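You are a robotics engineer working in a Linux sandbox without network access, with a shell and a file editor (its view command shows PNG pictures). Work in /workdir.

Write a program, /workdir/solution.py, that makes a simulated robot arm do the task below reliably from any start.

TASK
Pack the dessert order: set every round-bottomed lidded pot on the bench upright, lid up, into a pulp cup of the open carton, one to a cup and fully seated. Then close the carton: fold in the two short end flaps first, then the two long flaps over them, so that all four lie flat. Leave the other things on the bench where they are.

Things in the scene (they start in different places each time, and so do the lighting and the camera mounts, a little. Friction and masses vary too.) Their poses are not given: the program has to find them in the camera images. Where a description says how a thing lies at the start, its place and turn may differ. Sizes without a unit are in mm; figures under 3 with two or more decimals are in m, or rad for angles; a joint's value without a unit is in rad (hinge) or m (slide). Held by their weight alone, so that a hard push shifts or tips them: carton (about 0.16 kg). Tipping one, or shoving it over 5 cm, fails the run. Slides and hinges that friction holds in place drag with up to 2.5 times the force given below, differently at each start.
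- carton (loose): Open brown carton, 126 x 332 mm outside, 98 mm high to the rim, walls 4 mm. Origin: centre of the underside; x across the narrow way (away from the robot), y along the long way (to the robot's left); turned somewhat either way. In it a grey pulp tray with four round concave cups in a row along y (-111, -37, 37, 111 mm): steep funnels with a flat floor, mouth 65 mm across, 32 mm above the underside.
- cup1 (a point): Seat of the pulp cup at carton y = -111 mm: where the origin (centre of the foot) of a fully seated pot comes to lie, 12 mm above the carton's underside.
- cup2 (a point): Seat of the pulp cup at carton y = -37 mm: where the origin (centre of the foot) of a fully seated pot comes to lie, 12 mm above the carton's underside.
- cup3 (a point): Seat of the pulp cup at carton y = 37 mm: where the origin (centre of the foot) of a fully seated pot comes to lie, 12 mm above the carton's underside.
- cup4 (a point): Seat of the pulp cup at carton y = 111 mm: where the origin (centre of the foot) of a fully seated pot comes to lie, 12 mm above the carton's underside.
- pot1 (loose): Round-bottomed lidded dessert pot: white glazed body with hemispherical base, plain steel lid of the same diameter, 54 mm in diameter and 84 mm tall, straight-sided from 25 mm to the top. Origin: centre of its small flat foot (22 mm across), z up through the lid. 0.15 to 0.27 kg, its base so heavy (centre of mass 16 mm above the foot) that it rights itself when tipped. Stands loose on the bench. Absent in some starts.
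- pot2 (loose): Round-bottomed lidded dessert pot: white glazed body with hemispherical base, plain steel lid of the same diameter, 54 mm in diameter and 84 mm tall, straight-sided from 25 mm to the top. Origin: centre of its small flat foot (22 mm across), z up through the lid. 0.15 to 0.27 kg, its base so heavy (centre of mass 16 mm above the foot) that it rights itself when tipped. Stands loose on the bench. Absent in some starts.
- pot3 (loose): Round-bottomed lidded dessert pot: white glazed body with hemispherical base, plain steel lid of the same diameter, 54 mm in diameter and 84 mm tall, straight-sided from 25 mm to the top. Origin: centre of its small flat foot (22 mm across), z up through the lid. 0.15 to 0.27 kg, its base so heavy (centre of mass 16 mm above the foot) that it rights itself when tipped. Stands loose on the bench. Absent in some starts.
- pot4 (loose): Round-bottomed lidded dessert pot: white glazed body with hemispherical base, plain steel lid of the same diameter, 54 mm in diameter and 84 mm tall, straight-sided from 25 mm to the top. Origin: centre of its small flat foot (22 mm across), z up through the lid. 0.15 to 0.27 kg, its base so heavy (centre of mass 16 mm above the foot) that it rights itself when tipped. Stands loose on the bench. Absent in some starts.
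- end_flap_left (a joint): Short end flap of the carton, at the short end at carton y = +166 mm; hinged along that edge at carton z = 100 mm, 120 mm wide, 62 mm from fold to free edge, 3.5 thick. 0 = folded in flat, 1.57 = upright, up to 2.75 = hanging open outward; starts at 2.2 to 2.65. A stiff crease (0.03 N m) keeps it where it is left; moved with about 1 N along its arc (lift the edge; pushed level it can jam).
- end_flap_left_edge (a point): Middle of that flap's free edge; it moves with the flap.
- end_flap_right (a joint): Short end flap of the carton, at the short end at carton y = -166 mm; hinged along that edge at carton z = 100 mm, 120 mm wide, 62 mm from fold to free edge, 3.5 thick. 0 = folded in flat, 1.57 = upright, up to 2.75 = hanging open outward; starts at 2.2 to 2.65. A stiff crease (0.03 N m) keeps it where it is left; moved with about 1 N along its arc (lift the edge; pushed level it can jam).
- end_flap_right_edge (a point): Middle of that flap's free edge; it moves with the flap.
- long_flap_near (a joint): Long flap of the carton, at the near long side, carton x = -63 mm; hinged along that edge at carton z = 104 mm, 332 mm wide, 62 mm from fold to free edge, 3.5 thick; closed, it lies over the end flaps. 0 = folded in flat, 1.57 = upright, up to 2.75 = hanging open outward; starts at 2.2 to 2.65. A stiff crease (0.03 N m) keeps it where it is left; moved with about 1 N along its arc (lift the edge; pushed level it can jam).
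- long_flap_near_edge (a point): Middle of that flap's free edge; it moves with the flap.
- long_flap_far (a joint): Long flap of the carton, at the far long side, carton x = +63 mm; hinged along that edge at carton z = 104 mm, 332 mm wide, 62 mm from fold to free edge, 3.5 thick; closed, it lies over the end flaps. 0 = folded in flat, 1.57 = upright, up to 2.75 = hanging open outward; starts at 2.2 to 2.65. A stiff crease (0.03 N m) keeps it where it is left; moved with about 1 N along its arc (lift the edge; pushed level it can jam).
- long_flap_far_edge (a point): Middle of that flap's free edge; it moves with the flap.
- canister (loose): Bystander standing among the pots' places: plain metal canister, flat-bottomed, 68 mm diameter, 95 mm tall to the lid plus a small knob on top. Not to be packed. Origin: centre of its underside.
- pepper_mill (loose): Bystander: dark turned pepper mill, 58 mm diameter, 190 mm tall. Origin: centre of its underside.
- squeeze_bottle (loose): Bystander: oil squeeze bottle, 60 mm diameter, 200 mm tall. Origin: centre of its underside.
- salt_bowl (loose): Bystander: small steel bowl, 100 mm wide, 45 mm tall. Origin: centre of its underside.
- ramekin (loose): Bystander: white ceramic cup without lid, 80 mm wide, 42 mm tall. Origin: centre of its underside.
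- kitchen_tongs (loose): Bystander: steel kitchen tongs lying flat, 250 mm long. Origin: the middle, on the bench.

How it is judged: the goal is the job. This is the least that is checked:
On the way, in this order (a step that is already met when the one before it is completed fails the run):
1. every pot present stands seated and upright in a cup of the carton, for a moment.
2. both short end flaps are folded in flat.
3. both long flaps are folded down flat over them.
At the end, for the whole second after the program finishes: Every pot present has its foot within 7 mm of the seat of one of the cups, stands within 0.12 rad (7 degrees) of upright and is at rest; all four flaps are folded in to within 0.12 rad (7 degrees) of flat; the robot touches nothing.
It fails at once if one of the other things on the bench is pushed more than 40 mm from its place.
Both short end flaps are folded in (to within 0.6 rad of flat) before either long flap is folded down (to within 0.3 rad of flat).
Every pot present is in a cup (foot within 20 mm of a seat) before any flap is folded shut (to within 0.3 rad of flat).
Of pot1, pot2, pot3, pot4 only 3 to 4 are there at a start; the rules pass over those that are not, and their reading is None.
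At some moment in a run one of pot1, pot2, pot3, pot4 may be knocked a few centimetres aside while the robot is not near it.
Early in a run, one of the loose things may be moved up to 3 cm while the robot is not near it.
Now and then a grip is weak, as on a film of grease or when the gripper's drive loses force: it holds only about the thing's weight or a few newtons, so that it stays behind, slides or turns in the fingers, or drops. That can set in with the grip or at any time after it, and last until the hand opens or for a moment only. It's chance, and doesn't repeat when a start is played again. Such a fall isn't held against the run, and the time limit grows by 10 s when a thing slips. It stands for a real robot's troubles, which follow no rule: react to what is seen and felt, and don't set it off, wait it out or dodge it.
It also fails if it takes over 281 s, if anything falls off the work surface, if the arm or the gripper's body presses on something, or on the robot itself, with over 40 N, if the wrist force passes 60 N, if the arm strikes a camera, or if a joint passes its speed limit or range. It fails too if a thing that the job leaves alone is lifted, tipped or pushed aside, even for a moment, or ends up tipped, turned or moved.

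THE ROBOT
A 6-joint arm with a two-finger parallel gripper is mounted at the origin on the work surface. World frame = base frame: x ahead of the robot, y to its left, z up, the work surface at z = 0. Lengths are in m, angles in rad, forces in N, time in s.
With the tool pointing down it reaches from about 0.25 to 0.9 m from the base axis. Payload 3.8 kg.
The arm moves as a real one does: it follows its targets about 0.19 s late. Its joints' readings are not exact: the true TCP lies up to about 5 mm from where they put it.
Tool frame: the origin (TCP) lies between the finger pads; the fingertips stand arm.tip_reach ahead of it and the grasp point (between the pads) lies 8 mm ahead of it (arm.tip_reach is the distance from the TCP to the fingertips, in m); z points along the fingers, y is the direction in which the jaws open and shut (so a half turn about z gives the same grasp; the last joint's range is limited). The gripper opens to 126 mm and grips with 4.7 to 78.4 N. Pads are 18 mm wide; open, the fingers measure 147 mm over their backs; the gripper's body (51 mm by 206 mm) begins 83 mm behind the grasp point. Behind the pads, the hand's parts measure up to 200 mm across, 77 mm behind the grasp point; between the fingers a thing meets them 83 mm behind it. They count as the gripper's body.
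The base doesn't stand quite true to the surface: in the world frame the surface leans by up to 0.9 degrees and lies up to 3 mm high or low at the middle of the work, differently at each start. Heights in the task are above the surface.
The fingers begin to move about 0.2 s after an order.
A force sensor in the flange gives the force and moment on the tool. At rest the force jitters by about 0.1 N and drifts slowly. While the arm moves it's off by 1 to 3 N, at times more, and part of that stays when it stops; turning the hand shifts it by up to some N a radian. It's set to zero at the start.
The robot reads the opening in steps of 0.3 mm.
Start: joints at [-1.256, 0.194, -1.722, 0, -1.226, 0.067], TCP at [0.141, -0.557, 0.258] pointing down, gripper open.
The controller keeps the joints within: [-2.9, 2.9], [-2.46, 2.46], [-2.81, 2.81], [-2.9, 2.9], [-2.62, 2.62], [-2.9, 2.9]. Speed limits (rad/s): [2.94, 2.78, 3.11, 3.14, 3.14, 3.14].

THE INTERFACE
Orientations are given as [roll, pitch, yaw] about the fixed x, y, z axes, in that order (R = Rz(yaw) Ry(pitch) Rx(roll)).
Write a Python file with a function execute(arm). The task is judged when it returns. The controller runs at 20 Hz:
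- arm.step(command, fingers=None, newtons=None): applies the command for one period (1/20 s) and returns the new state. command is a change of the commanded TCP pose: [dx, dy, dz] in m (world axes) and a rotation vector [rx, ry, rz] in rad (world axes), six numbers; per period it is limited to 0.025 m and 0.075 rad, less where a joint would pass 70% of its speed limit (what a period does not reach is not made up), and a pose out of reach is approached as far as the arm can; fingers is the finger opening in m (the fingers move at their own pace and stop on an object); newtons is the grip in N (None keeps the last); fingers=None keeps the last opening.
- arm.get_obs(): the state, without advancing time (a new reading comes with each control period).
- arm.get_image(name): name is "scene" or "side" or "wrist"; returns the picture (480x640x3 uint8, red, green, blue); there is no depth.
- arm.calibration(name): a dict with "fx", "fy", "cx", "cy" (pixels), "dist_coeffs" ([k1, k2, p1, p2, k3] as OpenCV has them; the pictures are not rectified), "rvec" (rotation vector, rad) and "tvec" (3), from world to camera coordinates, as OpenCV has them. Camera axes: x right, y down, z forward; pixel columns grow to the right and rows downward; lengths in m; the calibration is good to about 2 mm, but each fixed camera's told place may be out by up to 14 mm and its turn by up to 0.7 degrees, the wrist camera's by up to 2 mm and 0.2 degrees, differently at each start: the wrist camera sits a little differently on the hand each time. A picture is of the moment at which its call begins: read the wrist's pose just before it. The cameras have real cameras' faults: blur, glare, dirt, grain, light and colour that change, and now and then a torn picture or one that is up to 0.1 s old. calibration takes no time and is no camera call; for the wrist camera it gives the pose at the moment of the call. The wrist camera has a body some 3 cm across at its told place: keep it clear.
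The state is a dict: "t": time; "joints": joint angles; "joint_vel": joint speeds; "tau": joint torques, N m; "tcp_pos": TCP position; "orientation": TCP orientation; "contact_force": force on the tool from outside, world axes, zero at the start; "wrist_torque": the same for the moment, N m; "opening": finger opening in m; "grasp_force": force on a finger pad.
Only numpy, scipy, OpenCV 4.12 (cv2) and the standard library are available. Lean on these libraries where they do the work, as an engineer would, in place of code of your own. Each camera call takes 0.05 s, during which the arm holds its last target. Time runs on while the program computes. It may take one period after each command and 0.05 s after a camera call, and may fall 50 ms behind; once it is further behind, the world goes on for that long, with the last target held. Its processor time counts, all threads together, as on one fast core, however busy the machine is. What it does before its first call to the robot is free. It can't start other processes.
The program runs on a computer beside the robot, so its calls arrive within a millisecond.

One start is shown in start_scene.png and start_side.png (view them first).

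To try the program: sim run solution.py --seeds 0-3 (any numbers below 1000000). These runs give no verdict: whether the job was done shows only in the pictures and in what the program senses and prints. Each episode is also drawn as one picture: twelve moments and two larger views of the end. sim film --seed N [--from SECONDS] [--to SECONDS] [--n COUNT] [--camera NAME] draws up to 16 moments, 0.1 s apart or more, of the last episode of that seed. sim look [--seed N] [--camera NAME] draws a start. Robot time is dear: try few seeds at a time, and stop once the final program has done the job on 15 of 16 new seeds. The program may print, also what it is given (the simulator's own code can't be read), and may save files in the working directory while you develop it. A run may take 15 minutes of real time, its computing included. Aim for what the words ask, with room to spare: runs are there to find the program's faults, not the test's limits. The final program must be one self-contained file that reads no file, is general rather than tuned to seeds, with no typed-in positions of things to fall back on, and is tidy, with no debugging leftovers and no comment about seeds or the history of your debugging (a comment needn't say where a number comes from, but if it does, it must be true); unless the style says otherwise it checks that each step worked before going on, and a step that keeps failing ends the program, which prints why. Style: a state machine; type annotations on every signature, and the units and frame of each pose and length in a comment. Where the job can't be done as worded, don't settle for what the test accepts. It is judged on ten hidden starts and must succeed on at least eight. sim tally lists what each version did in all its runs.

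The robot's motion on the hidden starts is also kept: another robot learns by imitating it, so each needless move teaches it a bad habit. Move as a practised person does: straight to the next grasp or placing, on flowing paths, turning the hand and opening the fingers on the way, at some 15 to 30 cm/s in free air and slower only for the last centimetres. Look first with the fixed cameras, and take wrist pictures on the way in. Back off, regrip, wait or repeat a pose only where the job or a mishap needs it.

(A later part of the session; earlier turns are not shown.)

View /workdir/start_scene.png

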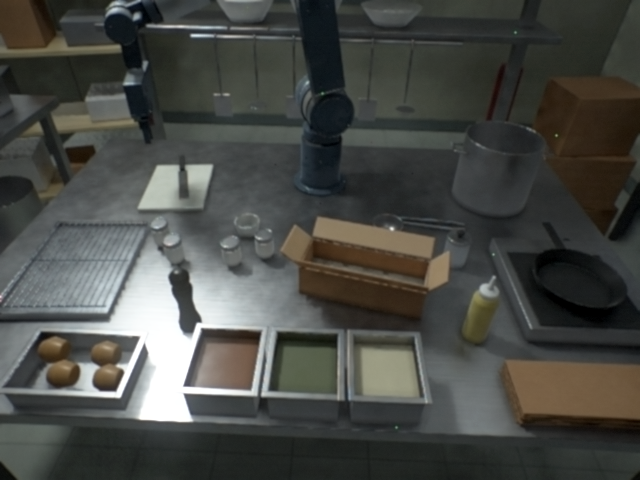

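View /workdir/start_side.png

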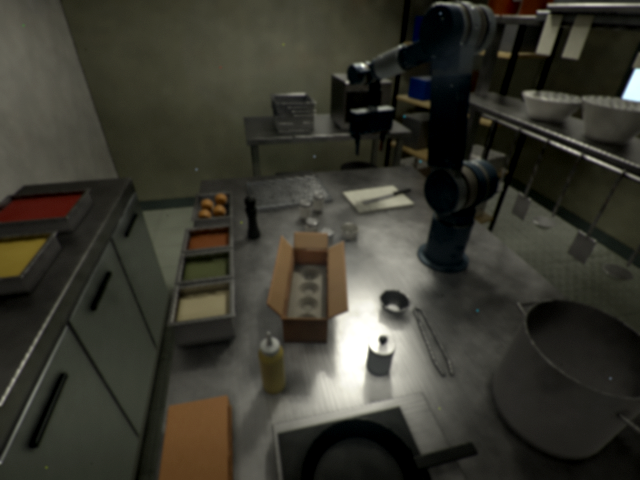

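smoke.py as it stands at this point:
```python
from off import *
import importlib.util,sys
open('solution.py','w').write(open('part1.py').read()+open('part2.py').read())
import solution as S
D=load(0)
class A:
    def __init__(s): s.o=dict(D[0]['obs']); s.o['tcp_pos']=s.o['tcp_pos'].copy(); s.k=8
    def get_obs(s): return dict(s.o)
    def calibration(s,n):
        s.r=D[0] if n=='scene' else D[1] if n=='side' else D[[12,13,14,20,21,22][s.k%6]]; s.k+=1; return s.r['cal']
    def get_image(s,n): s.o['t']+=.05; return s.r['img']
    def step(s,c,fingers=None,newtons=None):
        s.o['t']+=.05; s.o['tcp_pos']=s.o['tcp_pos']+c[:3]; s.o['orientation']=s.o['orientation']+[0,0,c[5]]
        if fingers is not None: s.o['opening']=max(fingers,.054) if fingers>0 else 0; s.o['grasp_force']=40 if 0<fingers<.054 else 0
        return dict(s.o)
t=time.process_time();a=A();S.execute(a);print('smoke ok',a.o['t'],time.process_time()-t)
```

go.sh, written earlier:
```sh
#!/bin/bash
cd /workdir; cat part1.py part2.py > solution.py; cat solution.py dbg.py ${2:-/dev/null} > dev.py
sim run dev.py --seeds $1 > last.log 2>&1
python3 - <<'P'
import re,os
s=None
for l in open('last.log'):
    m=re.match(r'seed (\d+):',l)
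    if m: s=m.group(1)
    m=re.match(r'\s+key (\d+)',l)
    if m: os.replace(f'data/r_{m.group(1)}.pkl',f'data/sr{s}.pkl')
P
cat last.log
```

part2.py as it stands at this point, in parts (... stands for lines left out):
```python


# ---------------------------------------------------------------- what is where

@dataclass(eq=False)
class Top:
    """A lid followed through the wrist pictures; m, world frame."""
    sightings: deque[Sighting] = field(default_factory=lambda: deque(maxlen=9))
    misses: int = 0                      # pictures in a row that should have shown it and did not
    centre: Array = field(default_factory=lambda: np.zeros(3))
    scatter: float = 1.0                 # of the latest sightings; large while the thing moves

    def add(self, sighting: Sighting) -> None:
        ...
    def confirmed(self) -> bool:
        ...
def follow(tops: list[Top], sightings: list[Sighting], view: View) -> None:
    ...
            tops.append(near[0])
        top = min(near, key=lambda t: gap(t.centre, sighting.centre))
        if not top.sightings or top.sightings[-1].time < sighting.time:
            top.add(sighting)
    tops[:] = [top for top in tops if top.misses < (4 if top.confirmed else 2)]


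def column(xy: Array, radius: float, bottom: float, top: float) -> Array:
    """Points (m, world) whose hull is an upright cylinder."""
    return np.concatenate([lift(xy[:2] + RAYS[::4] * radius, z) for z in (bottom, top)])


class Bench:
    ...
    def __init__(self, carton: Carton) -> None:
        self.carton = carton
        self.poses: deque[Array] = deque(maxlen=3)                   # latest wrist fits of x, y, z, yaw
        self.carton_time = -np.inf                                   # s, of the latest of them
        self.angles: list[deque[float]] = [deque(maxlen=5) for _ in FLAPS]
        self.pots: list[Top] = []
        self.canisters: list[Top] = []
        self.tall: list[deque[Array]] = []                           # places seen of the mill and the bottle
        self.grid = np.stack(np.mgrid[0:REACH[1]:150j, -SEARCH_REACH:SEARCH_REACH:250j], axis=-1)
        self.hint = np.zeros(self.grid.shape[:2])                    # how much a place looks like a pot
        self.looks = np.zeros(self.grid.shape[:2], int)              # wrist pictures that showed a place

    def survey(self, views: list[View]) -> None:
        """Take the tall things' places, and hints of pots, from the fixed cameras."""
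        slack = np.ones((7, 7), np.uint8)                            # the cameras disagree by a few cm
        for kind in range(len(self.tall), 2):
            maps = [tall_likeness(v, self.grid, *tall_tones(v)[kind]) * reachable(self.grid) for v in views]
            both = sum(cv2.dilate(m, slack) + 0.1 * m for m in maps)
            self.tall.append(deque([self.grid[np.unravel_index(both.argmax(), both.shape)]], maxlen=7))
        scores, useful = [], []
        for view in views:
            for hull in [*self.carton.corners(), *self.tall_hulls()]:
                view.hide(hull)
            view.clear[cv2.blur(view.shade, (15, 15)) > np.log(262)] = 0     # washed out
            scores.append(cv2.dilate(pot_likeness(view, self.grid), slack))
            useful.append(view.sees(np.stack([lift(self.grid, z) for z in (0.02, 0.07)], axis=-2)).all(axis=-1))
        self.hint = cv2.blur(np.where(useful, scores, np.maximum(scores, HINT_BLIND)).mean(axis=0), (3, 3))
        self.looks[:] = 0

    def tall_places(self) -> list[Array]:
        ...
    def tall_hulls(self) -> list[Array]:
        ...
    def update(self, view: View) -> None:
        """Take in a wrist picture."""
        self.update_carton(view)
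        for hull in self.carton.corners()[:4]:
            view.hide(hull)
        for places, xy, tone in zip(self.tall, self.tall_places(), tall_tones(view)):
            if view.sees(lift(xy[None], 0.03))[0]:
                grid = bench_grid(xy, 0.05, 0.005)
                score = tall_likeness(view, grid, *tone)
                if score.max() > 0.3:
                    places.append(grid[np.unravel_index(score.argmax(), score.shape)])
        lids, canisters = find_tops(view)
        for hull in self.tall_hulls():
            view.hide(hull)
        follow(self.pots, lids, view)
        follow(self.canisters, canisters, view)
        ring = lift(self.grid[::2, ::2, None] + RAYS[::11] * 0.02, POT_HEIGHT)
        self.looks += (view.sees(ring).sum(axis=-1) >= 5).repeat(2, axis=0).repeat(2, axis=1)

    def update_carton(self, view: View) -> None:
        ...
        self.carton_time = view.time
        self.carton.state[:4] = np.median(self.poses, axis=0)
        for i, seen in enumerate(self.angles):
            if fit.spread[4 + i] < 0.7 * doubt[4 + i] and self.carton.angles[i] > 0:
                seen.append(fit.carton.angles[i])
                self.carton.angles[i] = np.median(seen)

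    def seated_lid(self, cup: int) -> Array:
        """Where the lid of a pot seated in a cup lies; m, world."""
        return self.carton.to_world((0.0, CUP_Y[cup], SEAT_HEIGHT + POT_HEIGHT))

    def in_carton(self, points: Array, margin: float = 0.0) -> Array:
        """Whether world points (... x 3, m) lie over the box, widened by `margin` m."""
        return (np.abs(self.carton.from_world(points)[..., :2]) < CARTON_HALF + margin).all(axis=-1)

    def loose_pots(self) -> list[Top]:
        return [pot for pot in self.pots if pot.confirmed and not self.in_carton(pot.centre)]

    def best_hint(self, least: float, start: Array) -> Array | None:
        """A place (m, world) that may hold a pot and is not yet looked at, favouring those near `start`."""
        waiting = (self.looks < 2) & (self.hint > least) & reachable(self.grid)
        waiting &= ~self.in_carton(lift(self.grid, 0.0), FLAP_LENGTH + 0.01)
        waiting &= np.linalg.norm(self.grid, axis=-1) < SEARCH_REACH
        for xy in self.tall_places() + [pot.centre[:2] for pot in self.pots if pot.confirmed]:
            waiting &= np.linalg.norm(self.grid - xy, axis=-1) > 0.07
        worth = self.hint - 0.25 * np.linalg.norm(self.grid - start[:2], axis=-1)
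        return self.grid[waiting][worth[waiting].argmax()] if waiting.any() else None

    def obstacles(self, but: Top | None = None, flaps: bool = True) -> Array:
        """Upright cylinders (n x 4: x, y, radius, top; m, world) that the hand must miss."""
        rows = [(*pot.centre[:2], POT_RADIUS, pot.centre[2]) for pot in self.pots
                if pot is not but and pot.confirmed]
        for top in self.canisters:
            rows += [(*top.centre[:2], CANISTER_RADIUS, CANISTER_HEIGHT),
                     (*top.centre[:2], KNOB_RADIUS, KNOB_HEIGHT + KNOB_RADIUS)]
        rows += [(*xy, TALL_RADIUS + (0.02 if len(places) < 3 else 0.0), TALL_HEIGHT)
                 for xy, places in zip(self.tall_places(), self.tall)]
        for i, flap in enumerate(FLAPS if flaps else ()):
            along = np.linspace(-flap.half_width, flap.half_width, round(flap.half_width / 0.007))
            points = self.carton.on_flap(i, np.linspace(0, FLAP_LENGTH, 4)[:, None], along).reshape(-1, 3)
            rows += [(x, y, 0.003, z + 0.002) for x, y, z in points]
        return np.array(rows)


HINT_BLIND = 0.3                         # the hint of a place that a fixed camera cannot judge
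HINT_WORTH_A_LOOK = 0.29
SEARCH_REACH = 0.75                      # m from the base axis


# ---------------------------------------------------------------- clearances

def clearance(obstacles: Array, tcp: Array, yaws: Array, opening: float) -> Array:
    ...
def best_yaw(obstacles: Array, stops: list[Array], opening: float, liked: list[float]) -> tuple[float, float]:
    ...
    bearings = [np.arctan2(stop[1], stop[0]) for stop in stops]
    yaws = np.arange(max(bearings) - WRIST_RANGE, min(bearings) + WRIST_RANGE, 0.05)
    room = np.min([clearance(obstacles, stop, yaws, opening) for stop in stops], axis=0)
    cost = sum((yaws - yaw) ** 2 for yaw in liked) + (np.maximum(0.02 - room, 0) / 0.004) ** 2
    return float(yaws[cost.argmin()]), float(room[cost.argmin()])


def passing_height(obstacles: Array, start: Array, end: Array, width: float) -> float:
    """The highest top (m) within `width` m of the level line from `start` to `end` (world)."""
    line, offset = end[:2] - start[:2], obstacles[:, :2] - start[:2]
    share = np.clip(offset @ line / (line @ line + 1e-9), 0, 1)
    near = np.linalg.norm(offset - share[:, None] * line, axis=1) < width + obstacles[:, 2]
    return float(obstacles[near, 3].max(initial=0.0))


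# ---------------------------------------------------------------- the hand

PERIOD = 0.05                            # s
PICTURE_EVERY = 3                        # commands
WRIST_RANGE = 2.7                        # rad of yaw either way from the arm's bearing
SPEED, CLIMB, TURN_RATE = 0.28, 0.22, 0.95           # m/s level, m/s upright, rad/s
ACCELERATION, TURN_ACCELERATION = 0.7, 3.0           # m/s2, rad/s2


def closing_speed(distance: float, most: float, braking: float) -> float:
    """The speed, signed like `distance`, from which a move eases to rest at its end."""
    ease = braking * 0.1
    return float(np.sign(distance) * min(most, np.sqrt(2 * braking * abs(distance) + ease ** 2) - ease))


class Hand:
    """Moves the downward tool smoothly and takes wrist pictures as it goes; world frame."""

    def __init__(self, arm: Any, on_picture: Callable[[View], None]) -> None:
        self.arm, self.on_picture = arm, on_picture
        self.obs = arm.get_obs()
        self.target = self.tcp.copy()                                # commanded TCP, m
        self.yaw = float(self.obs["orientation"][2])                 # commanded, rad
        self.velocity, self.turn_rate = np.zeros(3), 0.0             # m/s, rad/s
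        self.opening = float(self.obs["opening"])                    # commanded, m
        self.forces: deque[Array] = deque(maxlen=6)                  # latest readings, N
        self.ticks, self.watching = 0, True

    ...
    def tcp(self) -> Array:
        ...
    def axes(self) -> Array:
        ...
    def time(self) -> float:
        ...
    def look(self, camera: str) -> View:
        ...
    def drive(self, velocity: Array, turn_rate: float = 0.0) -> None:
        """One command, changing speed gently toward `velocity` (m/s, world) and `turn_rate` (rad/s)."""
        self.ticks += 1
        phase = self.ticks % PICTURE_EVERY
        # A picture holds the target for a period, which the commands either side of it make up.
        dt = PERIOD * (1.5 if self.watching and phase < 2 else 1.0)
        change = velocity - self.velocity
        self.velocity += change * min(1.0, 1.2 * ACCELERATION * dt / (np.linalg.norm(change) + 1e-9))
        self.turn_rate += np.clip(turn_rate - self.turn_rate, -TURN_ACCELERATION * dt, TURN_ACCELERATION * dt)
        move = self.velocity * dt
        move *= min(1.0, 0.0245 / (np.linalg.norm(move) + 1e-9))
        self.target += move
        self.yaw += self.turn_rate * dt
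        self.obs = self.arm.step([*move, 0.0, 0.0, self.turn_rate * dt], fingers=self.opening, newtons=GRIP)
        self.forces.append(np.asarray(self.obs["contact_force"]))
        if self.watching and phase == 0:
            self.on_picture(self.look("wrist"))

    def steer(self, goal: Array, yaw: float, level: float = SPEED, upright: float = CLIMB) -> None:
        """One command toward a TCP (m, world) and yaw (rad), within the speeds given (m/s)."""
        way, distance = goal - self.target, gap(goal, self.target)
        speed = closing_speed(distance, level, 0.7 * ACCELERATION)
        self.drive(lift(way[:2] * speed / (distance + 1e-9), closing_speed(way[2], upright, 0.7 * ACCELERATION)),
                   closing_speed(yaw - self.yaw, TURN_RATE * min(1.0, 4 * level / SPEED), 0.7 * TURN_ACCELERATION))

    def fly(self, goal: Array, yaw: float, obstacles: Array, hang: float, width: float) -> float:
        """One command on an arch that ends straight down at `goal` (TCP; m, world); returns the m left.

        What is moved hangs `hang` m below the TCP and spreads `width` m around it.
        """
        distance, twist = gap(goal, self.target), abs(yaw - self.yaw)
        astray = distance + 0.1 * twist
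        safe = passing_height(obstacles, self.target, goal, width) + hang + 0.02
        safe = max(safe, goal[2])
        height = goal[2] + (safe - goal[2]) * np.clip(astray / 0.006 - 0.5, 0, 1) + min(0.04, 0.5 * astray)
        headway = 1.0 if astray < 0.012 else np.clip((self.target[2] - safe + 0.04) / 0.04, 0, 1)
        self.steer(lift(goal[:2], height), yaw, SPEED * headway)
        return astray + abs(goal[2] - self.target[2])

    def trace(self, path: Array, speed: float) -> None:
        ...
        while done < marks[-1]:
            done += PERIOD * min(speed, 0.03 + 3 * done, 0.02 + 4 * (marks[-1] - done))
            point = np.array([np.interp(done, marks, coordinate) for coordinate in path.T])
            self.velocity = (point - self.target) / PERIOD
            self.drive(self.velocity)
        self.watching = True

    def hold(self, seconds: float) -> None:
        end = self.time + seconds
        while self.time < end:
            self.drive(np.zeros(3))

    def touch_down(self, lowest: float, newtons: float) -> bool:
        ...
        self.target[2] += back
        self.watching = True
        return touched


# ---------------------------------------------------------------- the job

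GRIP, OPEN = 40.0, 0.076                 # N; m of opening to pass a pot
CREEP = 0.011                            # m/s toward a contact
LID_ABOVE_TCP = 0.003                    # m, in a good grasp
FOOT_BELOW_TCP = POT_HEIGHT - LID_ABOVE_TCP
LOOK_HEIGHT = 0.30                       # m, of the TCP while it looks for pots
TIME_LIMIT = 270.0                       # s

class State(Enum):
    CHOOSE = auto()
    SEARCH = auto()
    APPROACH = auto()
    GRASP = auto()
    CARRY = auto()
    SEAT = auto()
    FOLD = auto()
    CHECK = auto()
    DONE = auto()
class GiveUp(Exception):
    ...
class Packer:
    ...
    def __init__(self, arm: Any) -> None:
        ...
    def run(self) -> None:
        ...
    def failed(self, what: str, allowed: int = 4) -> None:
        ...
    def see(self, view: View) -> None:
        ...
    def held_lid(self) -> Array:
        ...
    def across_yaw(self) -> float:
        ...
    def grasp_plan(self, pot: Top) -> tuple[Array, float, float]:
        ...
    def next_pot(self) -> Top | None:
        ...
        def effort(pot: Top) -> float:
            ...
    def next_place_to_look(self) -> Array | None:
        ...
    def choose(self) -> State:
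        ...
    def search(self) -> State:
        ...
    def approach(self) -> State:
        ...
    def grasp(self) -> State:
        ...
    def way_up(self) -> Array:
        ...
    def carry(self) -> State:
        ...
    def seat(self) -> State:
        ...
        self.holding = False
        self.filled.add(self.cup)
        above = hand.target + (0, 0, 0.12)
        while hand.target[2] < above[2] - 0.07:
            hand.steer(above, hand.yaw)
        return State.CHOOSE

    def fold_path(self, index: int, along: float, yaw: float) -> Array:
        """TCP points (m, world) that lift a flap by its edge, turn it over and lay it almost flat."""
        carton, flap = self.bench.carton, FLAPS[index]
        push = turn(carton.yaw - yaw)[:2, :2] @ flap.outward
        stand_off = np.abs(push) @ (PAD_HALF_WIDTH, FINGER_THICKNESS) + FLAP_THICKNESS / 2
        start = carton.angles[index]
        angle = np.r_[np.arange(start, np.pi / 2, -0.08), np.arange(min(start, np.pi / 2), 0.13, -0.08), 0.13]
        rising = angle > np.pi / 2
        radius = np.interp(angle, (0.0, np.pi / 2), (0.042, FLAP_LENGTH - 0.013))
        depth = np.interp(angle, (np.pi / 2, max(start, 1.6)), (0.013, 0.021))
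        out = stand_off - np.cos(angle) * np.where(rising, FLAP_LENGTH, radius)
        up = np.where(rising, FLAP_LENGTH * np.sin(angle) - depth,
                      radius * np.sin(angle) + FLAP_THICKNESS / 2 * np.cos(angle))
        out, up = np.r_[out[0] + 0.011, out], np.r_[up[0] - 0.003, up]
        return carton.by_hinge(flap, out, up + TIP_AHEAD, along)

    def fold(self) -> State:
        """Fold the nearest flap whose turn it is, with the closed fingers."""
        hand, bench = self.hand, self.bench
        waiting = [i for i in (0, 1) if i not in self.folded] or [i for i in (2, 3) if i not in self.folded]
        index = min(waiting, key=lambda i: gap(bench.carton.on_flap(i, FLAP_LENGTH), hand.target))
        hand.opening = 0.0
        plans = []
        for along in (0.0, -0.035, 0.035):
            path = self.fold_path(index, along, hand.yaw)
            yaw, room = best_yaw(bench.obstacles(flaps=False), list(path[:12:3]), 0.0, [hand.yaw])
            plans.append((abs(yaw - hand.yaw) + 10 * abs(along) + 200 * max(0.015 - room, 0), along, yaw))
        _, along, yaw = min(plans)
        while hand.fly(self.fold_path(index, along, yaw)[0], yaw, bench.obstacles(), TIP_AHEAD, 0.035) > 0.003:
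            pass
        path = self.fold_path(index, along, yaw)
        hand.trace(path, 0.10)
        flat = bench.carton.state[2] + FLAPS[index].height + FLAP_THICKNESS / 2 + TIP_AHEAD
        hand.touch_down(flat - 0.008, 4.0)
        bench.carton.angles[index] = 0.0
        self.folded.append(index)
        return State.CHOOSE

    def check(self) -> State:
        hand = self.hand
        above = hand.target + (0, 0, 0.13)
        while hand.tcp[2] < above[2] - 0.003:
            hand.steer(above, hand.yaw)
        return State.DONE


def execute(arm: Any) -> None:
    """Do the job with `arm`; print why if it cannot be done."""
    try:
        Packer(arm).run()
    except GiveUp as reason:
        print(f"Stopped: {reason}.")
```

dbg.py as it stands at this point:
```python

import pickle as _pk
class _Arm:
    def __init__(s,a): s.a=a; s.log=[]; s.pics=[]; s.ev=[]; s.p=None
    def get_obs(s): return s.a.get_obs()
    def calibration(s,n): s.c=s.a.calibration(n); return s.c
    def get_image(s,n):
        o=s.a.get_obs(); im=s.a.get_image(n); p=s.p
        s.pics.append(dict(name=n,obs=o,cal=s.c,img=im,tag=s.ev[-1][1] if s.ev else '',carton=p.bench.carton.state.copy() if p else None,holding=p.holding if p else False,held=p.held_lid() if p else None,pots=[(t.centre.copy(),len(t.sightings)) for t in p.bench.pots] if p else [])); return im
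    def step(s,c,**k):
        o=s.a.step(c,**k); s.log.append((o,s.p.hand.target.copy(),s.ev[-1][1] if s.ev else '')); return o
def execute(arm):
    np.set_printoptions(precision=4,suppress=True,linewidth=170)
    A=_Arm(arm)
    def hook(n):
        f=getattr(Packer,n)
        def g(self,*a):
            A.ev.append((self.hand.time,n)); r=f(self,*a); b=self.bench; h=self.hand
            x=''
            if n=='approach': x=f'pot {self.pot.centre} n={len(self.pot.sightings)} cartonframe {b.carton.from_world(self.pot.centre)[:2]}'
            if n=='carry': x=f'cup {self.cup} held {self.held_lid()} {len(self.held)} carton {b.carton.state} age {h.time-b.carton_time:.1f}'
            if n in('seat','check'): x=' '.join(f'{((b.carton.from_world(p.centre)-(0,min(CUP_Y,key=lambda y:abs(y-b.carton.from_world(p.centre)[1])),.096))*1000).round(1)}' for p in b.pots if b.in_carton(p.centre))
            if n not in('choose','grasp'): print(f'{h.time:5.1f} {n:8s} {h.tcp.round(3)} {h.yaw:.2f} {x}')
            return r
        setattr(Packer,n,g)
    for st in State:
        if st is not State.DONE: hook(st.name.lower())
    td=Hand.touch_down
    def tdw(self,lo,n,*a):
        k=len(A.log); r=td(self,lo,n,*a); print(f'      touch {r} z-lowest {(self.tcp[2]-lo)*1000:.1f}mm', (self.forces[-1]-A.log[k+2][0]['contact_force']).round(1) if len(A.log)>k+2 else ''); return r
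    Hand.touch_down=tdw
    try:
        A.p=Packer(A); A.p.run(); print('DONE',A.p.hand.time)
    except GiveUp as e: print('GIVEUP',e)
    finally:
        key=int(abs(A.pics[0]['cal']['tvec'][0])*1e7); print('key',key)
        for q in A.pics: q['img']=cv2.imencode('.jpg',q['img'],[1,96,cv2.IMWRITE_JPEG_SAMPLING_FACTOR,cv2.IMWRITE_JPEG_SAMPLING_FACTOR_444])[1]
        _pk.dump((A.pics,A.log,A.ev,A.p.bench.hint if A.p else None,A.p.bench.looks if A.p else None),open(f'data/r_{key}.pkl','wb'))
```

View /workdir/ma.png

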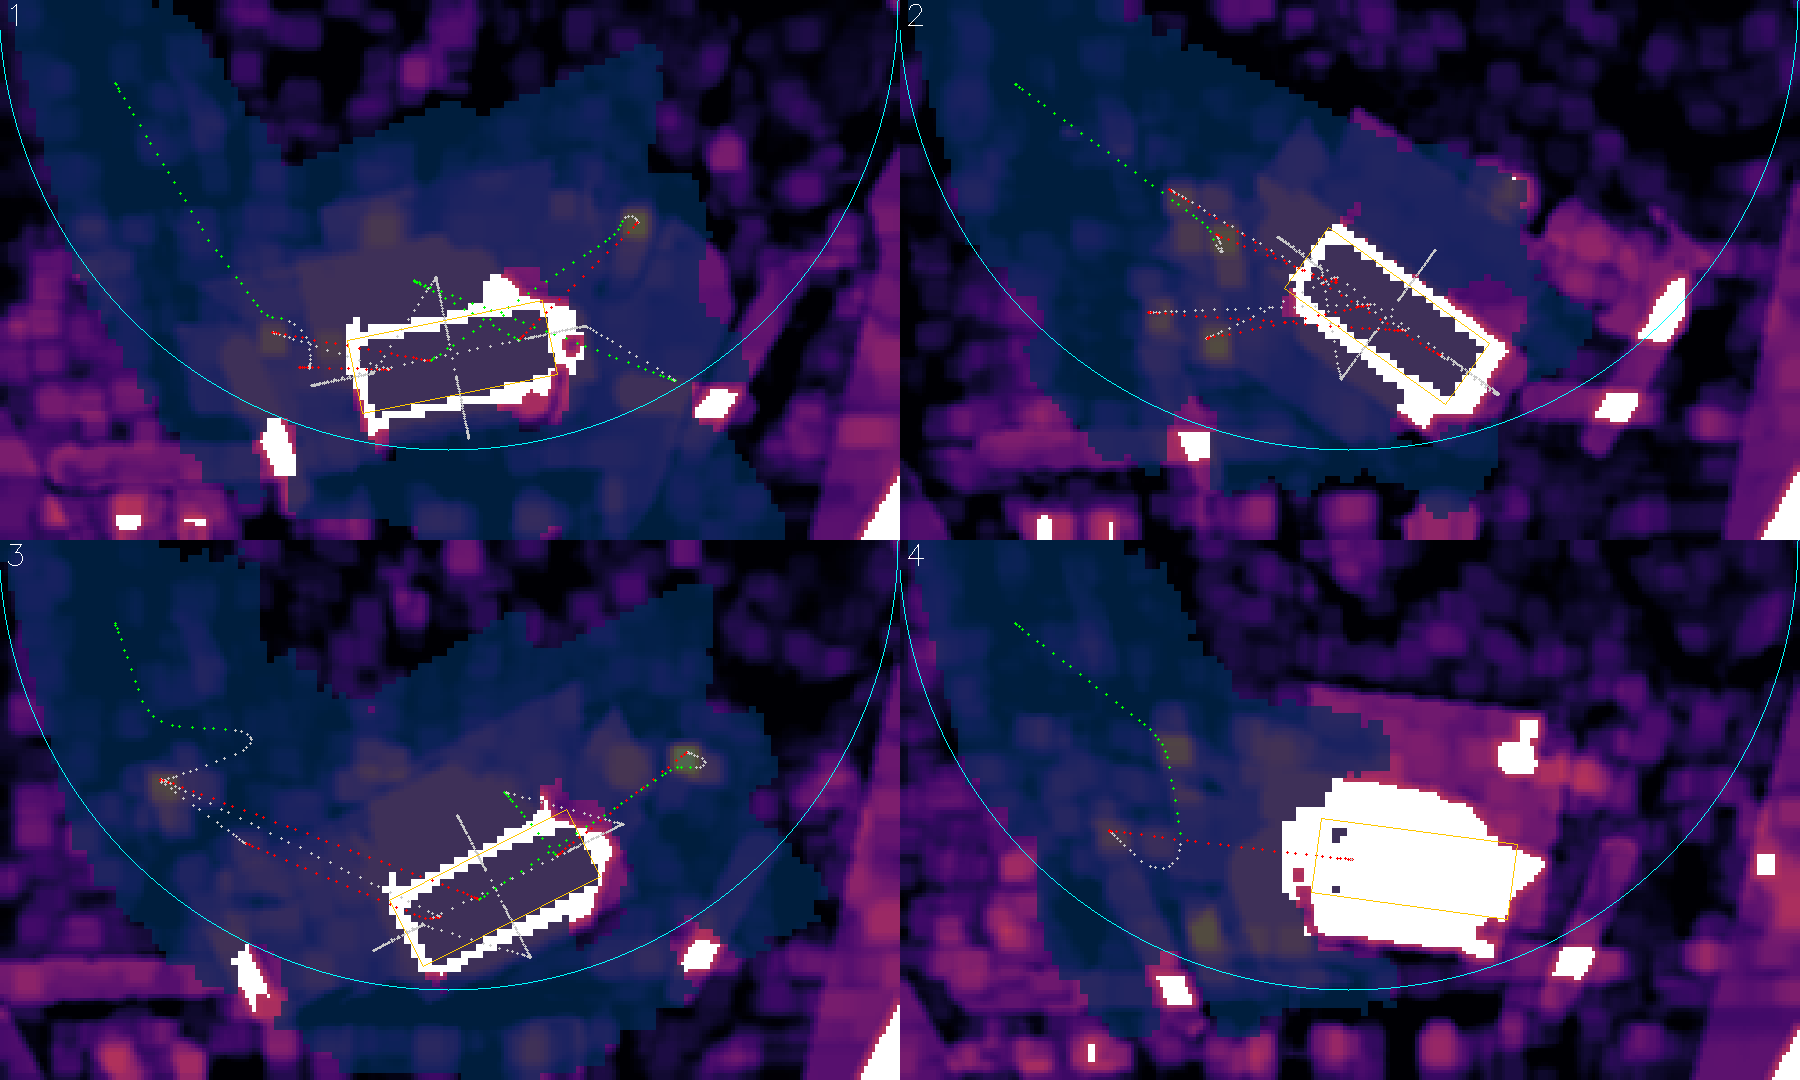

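```bash
cd /workdir; cat > ed.py <<'E'
def sub(s,a,b):
    assert s.count(a)==1,(s.count(a),a); return s.replace(a,b)
def between(s,a,b,new):
    assert s.count(a)==1,(s.count(a),a)
    i=s.index(a); j=s.index(b,i); return s[:i]+new+s[j:]
E
python3 - <<'E'
from ed import *
s=open('part2.py').read()
s=between(s,"\n@dataclass(eq=False)\nclass Top","def column(",'''
HINT_BLIND = 0.3                         # the hint of a place that a fixed camera cannot judge
HINT_WORTH_A_LOOK = 0.27
SEARCH_REACH = 0.74                      # m from the base axis
MOST_LEAN = 0.0055                       # m of a lid from its cup's axis, about 0.09 rad of tilt


@dataclass(eq=False)
class Top:
    """A lid followed through the wrist pictures; m, world frame unless said otherwise."""
    sightings: deque[Sighting] = field(default_factory=lambda: deque(maxlen=9))
    by_carton: deque[Array] = field(default_factory=lambda: deque(maxlen=5))  # sightings, carton frame
    misses: int = 0                      # pictures in a row that should have shown it and did not
    centre: Array = field(default_factory=lambda: np.zeros(3))
    scatter: float = 1.0                 # of the latest sightings; large while the thing moves

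    def add(self, sighting: Sighting, carton: Carton) -> None:
        self.sightings.append(sighting)
        self.misses = 0
        z = float(np.median([s.centre[2] for s in self.sightings]))
        latest = np.array([s.at_height(z) for s in self.sightings][-3:])
        self.centre = np.median(latest, axis=0)
        self.scatter = gap(latest[-1], latest[-2]) if len(latest) > 1 else 1.0
        self.by_carton.append(carton.from_world(sighting.at_height(carton.state[2] + SEAT_HEIGHT + POT_HEIGHT)))

    @property
    def confirmed(self) -> bool:
        return len(self.sightings) >= 2

    @property
    def cup(self) -> int:
        """The nearest cup."""
        return int(np.abs(np.median(self.by_carton, axis=0)[1] - CUP_Y).argmin())

    @property
    def lean(self) -> Array:
        """Offset (x, y; m, carton frame) from the nearest cup's axis."""
        return np.median(self.by_carton, axis=0)[:2] - (0.0, CUP_Y[self.cup])


def follow(tops: list[Top], sightings: list[Sighting], view: View, carton: Carton) -> None:
    """Match a picture's sightings to the known tops; forget those that are no longer there."""
    for top in tops:
        top.misses += bool(view.sees(lift(top.centre[:2] + RAYS[::4] * 0.025, top.centre[2])).mean() > 0.9)
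    for sighting in sorted(sightings, key=lambda s: -s.score):
        near = [top for top in tops if gap(sighting.at_height(top.centre[2]), top.centre) < 0.045]
        if not near:
            near = [Top()]
            tops.append(near[0])
        top = min(near, key=lambda t: gap(t.centre, sighting.centre))
        if not top.sightings or top.sightings[-1].time < sighting.time:
            top.add(sighting, carton)
    tops[:] = [top for top in tops if top.misses < (5 if top.confirmed else 3)]


''')
s=between(s,"HINT_BLIND = 0.3                         # the hint of a place that a fixed camera cannot judge\nHINT_WORTH_A_LOOK = 0.29","# ------","")
s=sub(s,"self.looks = np.zeros(self.grid.shape[:2], int)              # wrist pictures that showed a place","self.looks = np.zeros(self.grid.shape[:2])                   # how well the wrist camera has shown it")
s=sub(s,"        self.carton_time = -np.inf                                   # s, of the latest of them\n","")
s=sub(s,"        self.pots: list[Top] = []\n","        self.standing = [0] * len(FLAPS)                             # pictures in a row with brown beyond a hinge\n        self.pots: list[Top] = []\n")
s=sub(s,"        self.hint = cv2.blur(np.where(useful, scores, np.maximum(scores, HINT_BLIND)).mean(axis=0), (3, 3))\n",
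"""        blind = np.where(self.in_carton(lift(self.grid, 0.0), 0.11), 0.2, HINT_BLIND)
        self.hint = cv2.blur(np.where(useful, scores, np.maximum(scores, blind)).mean(axis=0), (3, 3))
""")
s=sub(s,"        self.update_carton(view)\n","        carton = self.update_carton(view)\n        self.watch_flaps(view)\n")
s=sub(s,"follow(self.pots, lids, view)","follow(self.pots, lids, view, carton)")
s=sub(s,"follow(self.canisters, canisters, view)","follow(self.canisters, canisters, view, carton)")
s=between(s,"        ring = lift(self.grid[::2","    def seated_lid",'''        rims = lift(self.grid[::2, ::2, None] + RAYS[::11] * 0.02, POT_HEIGHT)
        sharpness = np.interp(np.linalg.norm(rims[:, :, 0] - view.eye, axis=-1), (0.35, 0.5), (0.5, 0.1))
        self.looks += ((view.sees(rims).sum(axis=-1) >= 5) * sharpness).repeat(2, axis=0).repeat(2, axis=1)

    def update_carton(self, view: View) -> Carton:
        """Refine the carton from a wrist picture; returns its pose as that picture has it."""
        settled = len(self.poses) == self.poses.maxlen
        doubt = np.array([0.02, 0.02, 0.003 if settled else 0.006, 0.05,
                          *(0.05 if len(seen) > 2 else 0.15 for seen in self.angles)])
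        fit = fit_carton(view, self.carton, doubt, 0.05)
        if fit is None or fit.support < 0.8 or fit.spread[:2].max() > 0.003:
            return self.carton
        self.poses.append(fit.carton.state[:4])
        self.carton.state[:4] = np.median(self.poses, axis=0)
        for i, seen in enumerate(self.angles):
            if fit.spread[4 + i] < 0.7 * doubt[4 + i] and self.carton.angles[i] > 0:
                seen.append(fit.carton.angles[i])
                self.carton.angles[i] = np.median(seen)
        return fit.carton

    def watch_flaps(self, view: View) -> None:
        """Count the pictures in which brown still shows where a flap hangs when it is open."""
        wide_open = Carton(np.r_[self.carton.state[:4], [FLAP_OPEN] * len(FLAPS)])
        for i, flap in enumerate(FLAPS):
            points = wide_open.on_flap(i, np.array([[0.035], [0.045]]), np.linspace(-0.8, 0.8, 9) * flap.half_width)
            pixels = view.project(points)[view.sees(points)]
            rays = lift(np.zeros(2), 0.0) + self.carton.from_world(view.on_level(pixels, self.carton.state[2]))
            pixels = pixels[rays[:, :2] @ flap.outward > flap.offset + 0.01]     # no wall behind them
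            if len(pixels) > 5:
                brown = np.mean(sample(view.warmth, pixels) > 0.35) > 0.7
                self.standing[i] = self.standing[i] + 1 if brown else 0

''').replace("lift(np.zeros(2), 0.0) + ","")
s=between(s,"    def loose_pots(","    def obstacles(",'''    def loose_pots(self) -> list[Top]:
        return [pot for pot in self.pots if not self.in_carton(pot.centre)]

    def boxed_pots(self) -> list[Top]:
        """The pots in the carton that were seen often enough to judge how they stand."""
        return [pot for pot in self.pots if self.in_carton(pot.centre) and len(pot.sightings) >= 3]

    def leaning_pots(self) -> list[Top]:
        return [pot for pot in self.boxed_pots() if np.linalg.norm(pot.lean) > MOST_LEAN and len(pot.by_carton) > 4]

    def near(self, place: Array, radius: float) -> Array:
        """Mask of the grid's places within `radius` m of `place` (m, world)."""
        return np.linalg.norm(self.grid - place[:2], axis=-1) < radius

    def best_hint(self, least: float, start: Array) -> Array | None:
        """A place (m, world) that may hold a pot and is not yet looked at, favouring those near `start`."""
        waiting = (self.looks < 1) & (self.hint > least) & reachable(self.grid) & self.near(np.zeros(2), SEARCH_REACH)
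        waiting &= ~self.in_carton(lift(self.grid, 0.0), FLAP_LENGTH)
        for xy in self.tall_places() + [top.centre for top in self.pots + self.canisters]:
            waiting &= ~self.near(xy, 0.07)
        waiting = cv2.morphologyEx(waiting.astype(np.uint8), cv2.MORPH_OPEN, np.ones((4, 4), np.uint8)) > 0
        worth = self.hint - 0.25 * np.linalg.norm(self.grid - start[:2], axis=-1)
        return self.grid[waiting][worth[waiting].argmax()] if waiting.any() else None

''')
s=sub(s,"""for pot in self.pots
                if pot is not but and pot.confirmed]""","for pot in self.pots if pot is not but]")

# the hand
s=sub(s,"class Hand:",'''class Bump(Exception):
    """The hand has met something it was not meant to."""


class Hand:''')
s=sub(s,"WRIST_RANGE = 2.7 ","GRIP = 18.0                              # N; a pot slides in the fingers before it overloads the wrist\nBUMP = 15.0                              # N on the wrist that no free move causes\nCREEP = 0.011                            # m/s toward a contact\nWRIST_RANGE = 2.7 ")
s=sub(s,"""        self.forces: deque[Array] = deque(maxlen=6)                  # latest readings, N
        self.ticks, self.watching = 0, True
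""","""        self.ticks = 0
        self.watching = True                                         # whether it takes pictures
        self.pressing = False                                        # whether force is to be expected
""")
s=sub(s,"""        self.forces.append(np.asarray(self.obs["contact_force"]))
""","""        force = np.linalg.norm(self.obs["contact_force"])
        if force > BUMP and not self.pressing:
            self.halt()
            raise Bump
        self.pressing &= bool(force > BUMP / 2)
""")
s=sub(s,"    def steer(",'''    def halt(self) -> None:
        """Stop where the tool is now, not where its target had got to."""
        back = self.tcp - self.target
        back *= min(1.0, 0.0245 / (np.linalg.norm(back) + 1e-9))
        self.velocity, self.turn_rate = np.zeros(3), 0.0
        self.watching = self.pressing = True
        self.target += back
        self.obs = self.arm.step([*back, 0.0, 0.0, 0.0])

    def steer(''')
s=between(s,"    def hold(self","# -----",'''    def rise(self, height: float) -> None:
        """Go straight up by `height` m, without slowing down at the end."""
        top = self.target[2] + height
        while self.target[2] < top:
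            self.drive(np.array([0.0, 0.0, CLIMB]))

    def set_fingers(self, opening: float, done: Callable[[], bool]) -> None:
        """Order an opening (m) and keep still until `done`, for a second at most."""
        self.opening = opening
        deadline = self.time + 1.0
        while not done() and self.time < deadline:
            self.drive(np.zeros(3))

    def touch_down(self, lowest: float, newtons: float) -> bool:
        """Creep down until something pushes back with `newtons`, but not below `lowest` (m, world)."""
        self.watching = False
        readings: list[float] = []
        touched = False
        while not touched and self.tcp[2] > lowest:
            self.pressing = True
            self.drive(np.array([0.0, 0.0, -CREEP]))
            readings.append(self.obs["contact_force"][2])
            touched = readings[-1] - np.median(readings[:8]) > newtons or readings[-1] > BUMP
        self.halt()
        return touched


''')
s=sub(s,"+ hang + 0.02\n","+ hang + 0.022\n")
s=s[:s.index("GRIP, OPEN = 40.0")]+'''OPEN = 0.076                             # m of opening to pass a pot
LID_ABOVE_TCP = 0.003                    # m, in a good grasp
LOOK_HEIGHT = 0.26                       # m, of the TCP while it looks for pots
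TIME_LIMIT = 270.0                       # s


class State(Enum):
    CHOOSE = auto()
    SEARCH = auto()
    APPROACH = auto()
    GRASP = auto()
    CARRY = auto()
    SEAT = auto()
    RECOVER = auto()
    INSPECT = auto()
    STRAIGHTEN = auto()
    FOLD = auto()
    LEAVE = auto()
    DONE = auto()


class GiveUp(Exception):
    """The job cannot be finished; the message says why."""


class Packer:
    """The state machine: each state's method acts, checks the outcome and names the next state."""

    def __init__(self, arm: Any) -> None:
        self.hand = Hand(arm, self.see)
        views = [self.hand.look("scene"), self.hand.look("side")]
        fit = max(filter(None, map(find_carton, views)), key=lambda f: f.support, default=None)
        if fit is None:
            raise GiveUp("no carton in the fixed cameras' pictures")
        self.bench = Bench(fit.carton)
        self.bench.survey(views)
        self.hand.target = np.array(arm.get_obs()["tcp_pos"])        # the arm has settled by now
        self.pot: Top | None = None                                  # the pot being dealt with
        self.cup = 0                                                 # the cup being dealt with
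        self.filled: set[int] = set()                                # cups that hold a pot
        self.pots_due = FEWEST_POTS                                  # how many there are at least
        self.holding = False
        self.held: deque[Array] = deque(maxlen=3)                    # the held lid; m, tool frame
        self.folded: list[int] = []
        self.failures: dict[str, int] = {}

    def run(self) -> None:
        state = State.CHOOSE
        while state is not State.DONE:
            if self.hand.time > TIME_LIMIT:
                raise GiveUp("out of time")
            try:
                state = getattr(self, state.name.lower())()
            except Bump:
                self.failed("the hand bumped into something")
                self.hand.rise(0.015)
                state = State.CARRY if self.holding else State.CHOOSE

    def failed(self, what: str, allowed: int = 4) -> None:
        """Note a step that did not work; give up when it keeps failing."""
        self.failures[what] = self.failures.get(what, 0) + 1
        print(f"{self.hand.time:.1f} s: {what}")
        if self.failures[what] > allowed:
            raise GiveUp(f"{what}, {self.failures[what]} times")

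    def see(self, view: View) -> None:
        """Take in a wrist picture: first the pot in the hand, then the bench behind it."""
        tcp, axes = self.hand.tcp, self.hand.axes
        if self.holding:
            rings = [trace_ring(view, tcp + axes @ (0, 0, slide - LID_ABOVE_TCP), LID_GROOVE, 0.003, True)
                     for slide in (0.0, 0.008, 0.016)]
            ring = max(filter(None, rings), key=lambda r: r.score, default=None)
            if ring and ring.score > 0.5:
                self.held.append((ring.at_height(min(ring.centre[2], tcp[2] + LID_ABOVE_TCP)) - tcp) @ axes)
            lid = tcp + axes @ self.held_lid()
            view.hide(column(lid, POT_RADIUS + 0.004, lid[2] - POT_HEIGHT, lid[2]))
        view.hide_fingers(tcp, axes, self.hand.obs["opening"])
        self.bench.update(view)

    def held_lid(self) -> Array:
        """The centre of the held pot's lid; m, tool frame."""
        return np.median(self.held, axis=0) if self.held else np.array([0.0, 0.0, -LID_ABOVE_TCP])

    def dropped(self) -> bool:
        return self.hand.obs["opening"] < 2 * POT_RADIUS - 0.006

    def across_yaw(self) -> float:
        """The yaw (rad) nearest the present one with the jaws across the carton."""
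        across = self.bench.carton.yaw + np.pi / 2
        return self.hand.yaw + wrap(2 * (across - self.hand.yaw)) / 2

    def grasp_plan(self, pot: Top) -> tuple[Array, float, float]:
        """TCP (m, world), yaw (rad) and clearance (m) of the best grasp of a pot."""
        tcp = pot.centre - (0, 0, LID_ABOVE_TCP)
        return tcp, *best_yaw(self.bench.obstacles(but=pot), [tcp], OPEN, [self.hand.yaw, self.across_yaw()])

    def effort(self, pot: Top) -> float:
        """What fetching a pot next would cost, as m of travel; high while it is hemmed in."""
        _, yaw, room = self.grasp_plan(pot)
        return gap(pot.centre, self.hand.target) + 0.1 * abs(yaw - self.hand.yaw) + 20 * max(0.012 - room, 0)

    def next_place_to_look(self) -> Array | None:
        """Where (m, world) a further pot may stand; any unseen place while too few are found."""
        least = HINT_WORTH_A_LOOK if len(self.filled) >= self.pots_due else -np.inf
        return self.bench.best_hint(least, self.hand.target)

    def pots_need_work(self) -> bool:
        """Whether a pot is known to be out of place while the carton is still open."""
        loose = len(self.filled) < MOST_POTS and any(pot.confirmed for pot in self.bench.loose_pots())
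        return not self.folded and (loose or bool(self.bench.leaning_pots()))

    def choose(self) -> State:
        """Decide what the job needs next."""
        bench = self.bench
        for index in [i for i in self.folded if bench.standing[i] >= 3]:
            self.failed(f"the {FLAPS[index].name} is still open", 2)
            self.unfold(index)
        if not self.folded:
            seen = {pot.cup for pot in bench.boxed_pots()}
            self.filled |= seen
            if bench.leaning_pots():
                self.pot = bench.leaning_pots()[0]
                return State.STRAIGHTEN
            if len(self.filled) < MOST_POTS:
                if bench.loose_pots():
                    self.pot = min(bench.loose_pots(), key=self.effort)
                    return State.APPROACH
                if self.next_place_to_look() is not None:
                    return State.SEARCH
                if len(self.filled) < self.pots_due:
                    raise GiveUp(f"found only {len(self.filled)} of at least {self.pots_due} pots")
            if self.filled - seen:
                self.cup = min(self.filled - seen)
                return State.INSPECT
        return State.FOLD if len(self.folded) < len(FLAPS) else State.LEAVE

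    def look_at(self, place: Array, height: float, done: Callable[[], bool], patience: float) -> bool:
        """Fly the TCP to `height` m over `place` (m, world) until `done`; wait there `patience` s at most."""
        hand, deadline = self.hand, np.inf
        yaw = within_wrist_range(hand.yaw, place)
        while not done() and hand.time < deadline:
            if hand.fly(lift(place[:2], height), yaw, self.bench.obstacles(), TIP_AHEAD, 0.06) < 0.01:
                deadline = min(deadline, hand.time + patience)
        return done()

    def search(self) -> State:
        """Head for a hinted place until the wrist camera has shown it, or any pot."""
        bench, place = self.bench, self.next_place_to_look()
        around = bench.near(place, 0.015)
        if not self.look_at(place, LOOK_HEIGHT, lambda: bool(bench.loose_pots() or bench.looks[around].min() >= 1), 0.4):
            bench.looks[bench.near(place, 0.06)] += 1                # hidden even from above
        return State.CHOOSE

    def approach(self) -> State:
        """Bring the open fingers down around the pot, steering by the latest pictures."""
        hand, bench, pot = self.hand, self.bench, self.pot
        hand.opening = OPEN
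        goal, yaw, room = self.grasp_plan(pot)
        deadline = hand.time + 15.0
        while pot in bench.pots and hand.time < deadline:
            committed = hand.target[2] - TIP_AHEAD < pot.centre[2] + 0.01
            if not committed:
                goal = pot.centre - (0, 0, LID_ABOVE_TCP)
                if clearance(bench.obstacles(but=pot), goal, np.array([yaw]), OPEN)[0] < min(room, 0.02) - 0.004:
                    goal, yaw, room = self.grasp_plan(pot)
            sure = committed or (pot.scatter < 0.003 and hand.time - pot.sightings[-1].time < 0.7)
            stop = goal if sure else goal + (0, 0, 0.075)
            if hand.fly(stop, yaw, bench.obstacles(), TIP_AHEAD, OPEN / 2 + 0.015) < 0.002 and sure:
                return State.GRASP
        if pot.confirmed:
            self.failed("the pot is not where it was seen")
            bench.looks[bench.near(pot.centre, 0.1)] = 0
            bench.hint[bench.near(pot.centre, 0.1)] = HINT_BLIND
        if pot in bench.pots:
            bench.pots.remove(pot)
        return State.CHOOSE

    def grasp(self) -> State:
        """Close on the pot, and check by the width that it is between the fingers."""
        hand = self.hand
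        hand.set_fingers(0.03, lambda: hand.obs["grasp_force"] > 0.5 * GRIP)
        if self.pot in self.bench.pots:
            self.bench.pots.remove(self.pot)
        if abs(hand.obs["opening"] - 2 * POT_RADIUS) > 0.005:
            self.failed("the fingers closed on no pot")
            hand.set_fingers(OPEN, lambda: hand.obs["opening"] > OPEN - 0.01)
            return State.RECOVER
        self.holding = True
        self.held.clear()
        free = [cup for cup in range(len(CUP_Y)) if cup not in self.filled]
        self.cup = min(free, key=lambda cup: gap(self.bench.seated_lid(cup), hand.target))
        return State.CARRY

    def way_up(self) -> Array:
        """The nearest TCP (m, world) from which the held pot can rise without catching a flap."""
        obstacles, tcp = self.bench.obstacles(), self.hand.target
        shifts = bench_grid(np.zeros(2), 0.032, 0.004).reshape(-1, 2)
        room = np.linalg.norm((tcp[:2] + shifts)[:, None] - obstacles[:, :2], axis=-1) - obstacles[:, 2]
        cost = np.linalg.norm(shifts, axis=1) + 5 * np.maximum(POT_RADIUS + 0.004 - room.min(axis=1), 0)
        return tcp + lift(shifts[cost.argmin()], 0.018)

    def carry(self) -> State:
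        """Take the pot to just above its seat, steering by the carton in the wrist pictures."""
        hand, bench = self.hand, self.bench
        free = self.way_up()
        while gap(free, hand.target) > 0.003:
            hand.steer(free, hand.yaw, 0.1, 0.1)
        across = self.across_yaw()
        yaw = within_wrist_range(float(np.clip(hand.yaw, across - 0.3, across + 0.3)), bench.seated_lid(self.cup))
        while not self.dropped():
            lid = self.held_lid()
            goal = bench.seated_lid(self.cup) - turn(yaw) @ (lid * (1, -1, -1)) + (0, 0, 0.006)
            if hand.fly(goal, yaw, bench.obstacles(), POT_HEIGHT + lid[2], POT_RADIUS + 0.025) < 0.002:
                return State.SEAT
        self.failed("the pot slipped out of the fingers", 6)
        return State.RECOVER

    def seat(self) -> State:
        """Lower the pot until the cup carries it, let go and rise."""
        hand = self.hand
        if not hand.touch_down(hand.target[2] - 0.016, 3.0):
            self.failed("the pot was not felt to reach its seat")
        hand.set_fingers(OPEN, lambda: hand.obs["opening"] > 2 * POT_RADIUS + 0.004)
        self.holding = False
        self.filled.add(self.cup)
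        hand.rise(0.04)
        return State.CHOOSE

    def recover(self) -> State:
        """Look where a pot was lost until it shows again; failing that, ask the fixed cameras."""
        hand, bench = self.hand, self.bench
        self.holding, hand.opening = False, OPEN
        place, others = hand.tcp.copy(), [pot for pot in bench.pots if pot.confirmed]
        self.pots_due = min(MOST_POTS, max(self.pots_due, len(self.filled) + 1
                                           + sum(pot.confirmed for pot in bench.loose_pots())))

        def found() -> bool:
            return any(pot not in others and len(pot.sightings) >= 3 and pot.scatter < 0.003 for pot in bench.pots)

        if not self.look_at(place, min(place[2] + 0.06, LOOK_HEIGHT + 0.04), found, 2.0):
            bench.survey([hand.look("scene"), hand.look("side")])
        return State.CHOOSE

    def inspect(self) -> State:
        """Look into a cup whose pot has not been seen standing in it."""
        bench = self.bench
        if not self.look_at(bench.seated_lid(self.cup), 0.2,
                            lambda: any(pot.cup == self.cup for pot in bench.boxed_pots()), 1.5):
            self.failed("a pot is missing from its cup", 2)
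            self.pots_due = max(self.pots_due, len(self.filled))
            self.filled.remove(self.cup)
        return State.CHOOSE

    def straighten(self) -> State:
        print("LEAN", self.pot.cup, self.pot.lean, self.pot.centre)
        global MOST_LEAN
        MOST_LEAN = 1
        return State.CHOOSE

'''+s[s.index("    def fold_path("):s.index("    def fold(self)")]+'''    def fold(self) -> State:
        """Fold the nearest flap whose turn it is with the closed fingers, and feel that it lies flat."""
        hand, bench = self.hand, self.bench
        waiting = [i for i in (0, 1) if i not in self.folded] or [i for i in (2, 3) if i not in self.folded]
        index = min(waiting, key=lambda i: gap(bench.carton.on_flap(i, FLAP_LENGTH), hand.target))
        plans = []
        for along in (0.0, -0.035, 0.035):
            stops = list(self.fold_path(index, along, hand.yaw)[:12:3])
            yaw, room = best_yaw(bench.obstacles(flaps=False), stops, 0.0, [hand.yaw])
            plans.append((abs(yaw - hand.yaw) + 10 * abs(along) + 200 * max(0.015 - room, 0), along, yaw))
        _, along, yaw = min(plans)
        while hand.fly(self.fold_path(index, along, yaw)[0], yaw, bench.obstacles(), TIP_AHEAD, 0.035) > 0.003:
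            if self.pots_need_work() or any(bench.standing[i] >= 3 for i in self.folded):
                return State.CHOOSE
            if hand.tcp[2] - TIP_AHEAD > bench.carton.state[2] + RIM_HEIGHT + 0.015:     # clear of the lids
                hand.opening = 0.0
        hand.trace(self.fold_path(index, along, yaw), 0.10)
        flat = bench.carton.state[2] + FLAPS[index].height + FLAP_THICKNESS / 2 + TIP_AHEAD
        touched = hand.touch_down(flat - 0.006, 4.0)
        if touched and hand.tcp[2] < flat + 0.005:
            bench.carton.angles[index], bench.standing[index] = 0.0, 0
            self.folded.append(index)
        else:
            self.failed(f"the {FLAPS[index].name} was not felt to lie flat", 2)
            hand.rise(0.03)
        return State.CHOOSE

    def unfold(self, index: int) -> None:
        """Count a flap as open again."""
        self.folded.remove(index)
        self.bench.carton.angles[index] = np.median(self.bench.angles[index] or [FLAP_OPEN])

    def leave(self) -> State:
        """Rise clear of the carton, with a last look at its flaps."""
        hand = self.hand
        above = hand.target + (0, 0, 0.13)
        while hand.tcp[2] < above[2] - 0.003:
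            hand.steer(above, hand.yaw)
        return State.CHOOSE if max(self.bench.standing) >= 3 else State.DONE


def execute(arm: Any) -> None:
    """Do the job with `arm`; print why if it cannot be done."""
    try:
        Packer(arm).run()
    except GiveUp as reason:
        print(f"Stopped: {reason}.")
'''
s=sub(s,"def passing_height(",'''def within_wrist_range(yaw: float, place: Array) -> float:
    """The yaw (rad) nearest `yaw` that the last joint allows over `place` (m, world)."""
    bearing = np.arctan2(place[1], place[0])
    return float(np.clip(yaw, bearing - WRIST_RANGE, bearing + WRIST_RANGE))


def passing_height(''')
open('part2.py','w').write(s)
s=open('dbg.py').read()
s=s.replace(" age {h.time-b.carton_time:.1f}","").replace("n in('seat','check')","n in('seat','leave','recover','straighten','inspect')")
s=between(s,"x=' '.join(f'{((b.carton","\n","x=' '.join(f'c{p.cup}{(p.lean*1000).round(1)}z{(p.centre[2]-b.carton.state[2])*1000:.0f}n{len(p.sightings)}' for p in b.pots if b.in_carton(p.centre))+(f' standing {b.standing}' if n=='leave' else '')")
s=s.replace("(self.forces[-1]-A.log","(self.obs['contact_force']-A.log")
open('dbg.py','w').write(s)
E
cat > inj1.py <<'E'

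# harness: open the fingers in mid-carry to see how pots land
_n=[0]; _fly=Hand.fly
_when=[(0.012,),(0.035,),(0.06,),(0.0,)]
def _f(self,goal,yaw,obs,hang,w):
    if hang>0.05 and _n[0]<4 and self.opening<0.05:
        d=gap(goal,self.tcp)
        if (d<_when[_n[0]][0]) or (d<0.01 and self.tcp[2]-goal[2]<0.05):
            print('   inject drop',self.time,self.tcp-goal); _n[0]+=1
            for _ in range(4): self.opening=0.075; _fly(self,goal,yaw,obs,hang,w)
            self.opening=0.0
    return _fly(self,goal,yaw,obs,hang,w)
Hand.fly=_f
E
python3 smoke.py | tail -3 && ./go.sh 4 inj1.py
```

```text
42.8 s: the pot was not felt to reach its seat
Stopped: the pot was not felt to reach its seat, 5 times.
smoke ok 42.8499999999997 7.397620535000001
seed 4: stopped at 6.92 s: the force at the wrist passed 60 N (6.92 s, 0.68 s of it while the program computed)
  peaks (forces smoothed over 0.04 s; joint_speed as a share of its limit): {'wrist_N': 60.92, 'joint_speed': 0.22}
  printed:
      2.1 search   [ 0.306 -0.339  0.295] -1.32 
      3.3 approach [ 0.35  -0.288  0.099] -1.53 pot [ 0.3483 -0.2888  0.0853] n=7 cartonframe [-0.1506 -0.4158]
       inject drop 6.225 [ 0.0009 -0.0078  0.127 ]
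       inject drop 6.525 [ 0.0035 -0.0006  0.0679]
    key 237556
seed 4 drawn, picture: /workdir/pics/film_17_4.png
1 run
```

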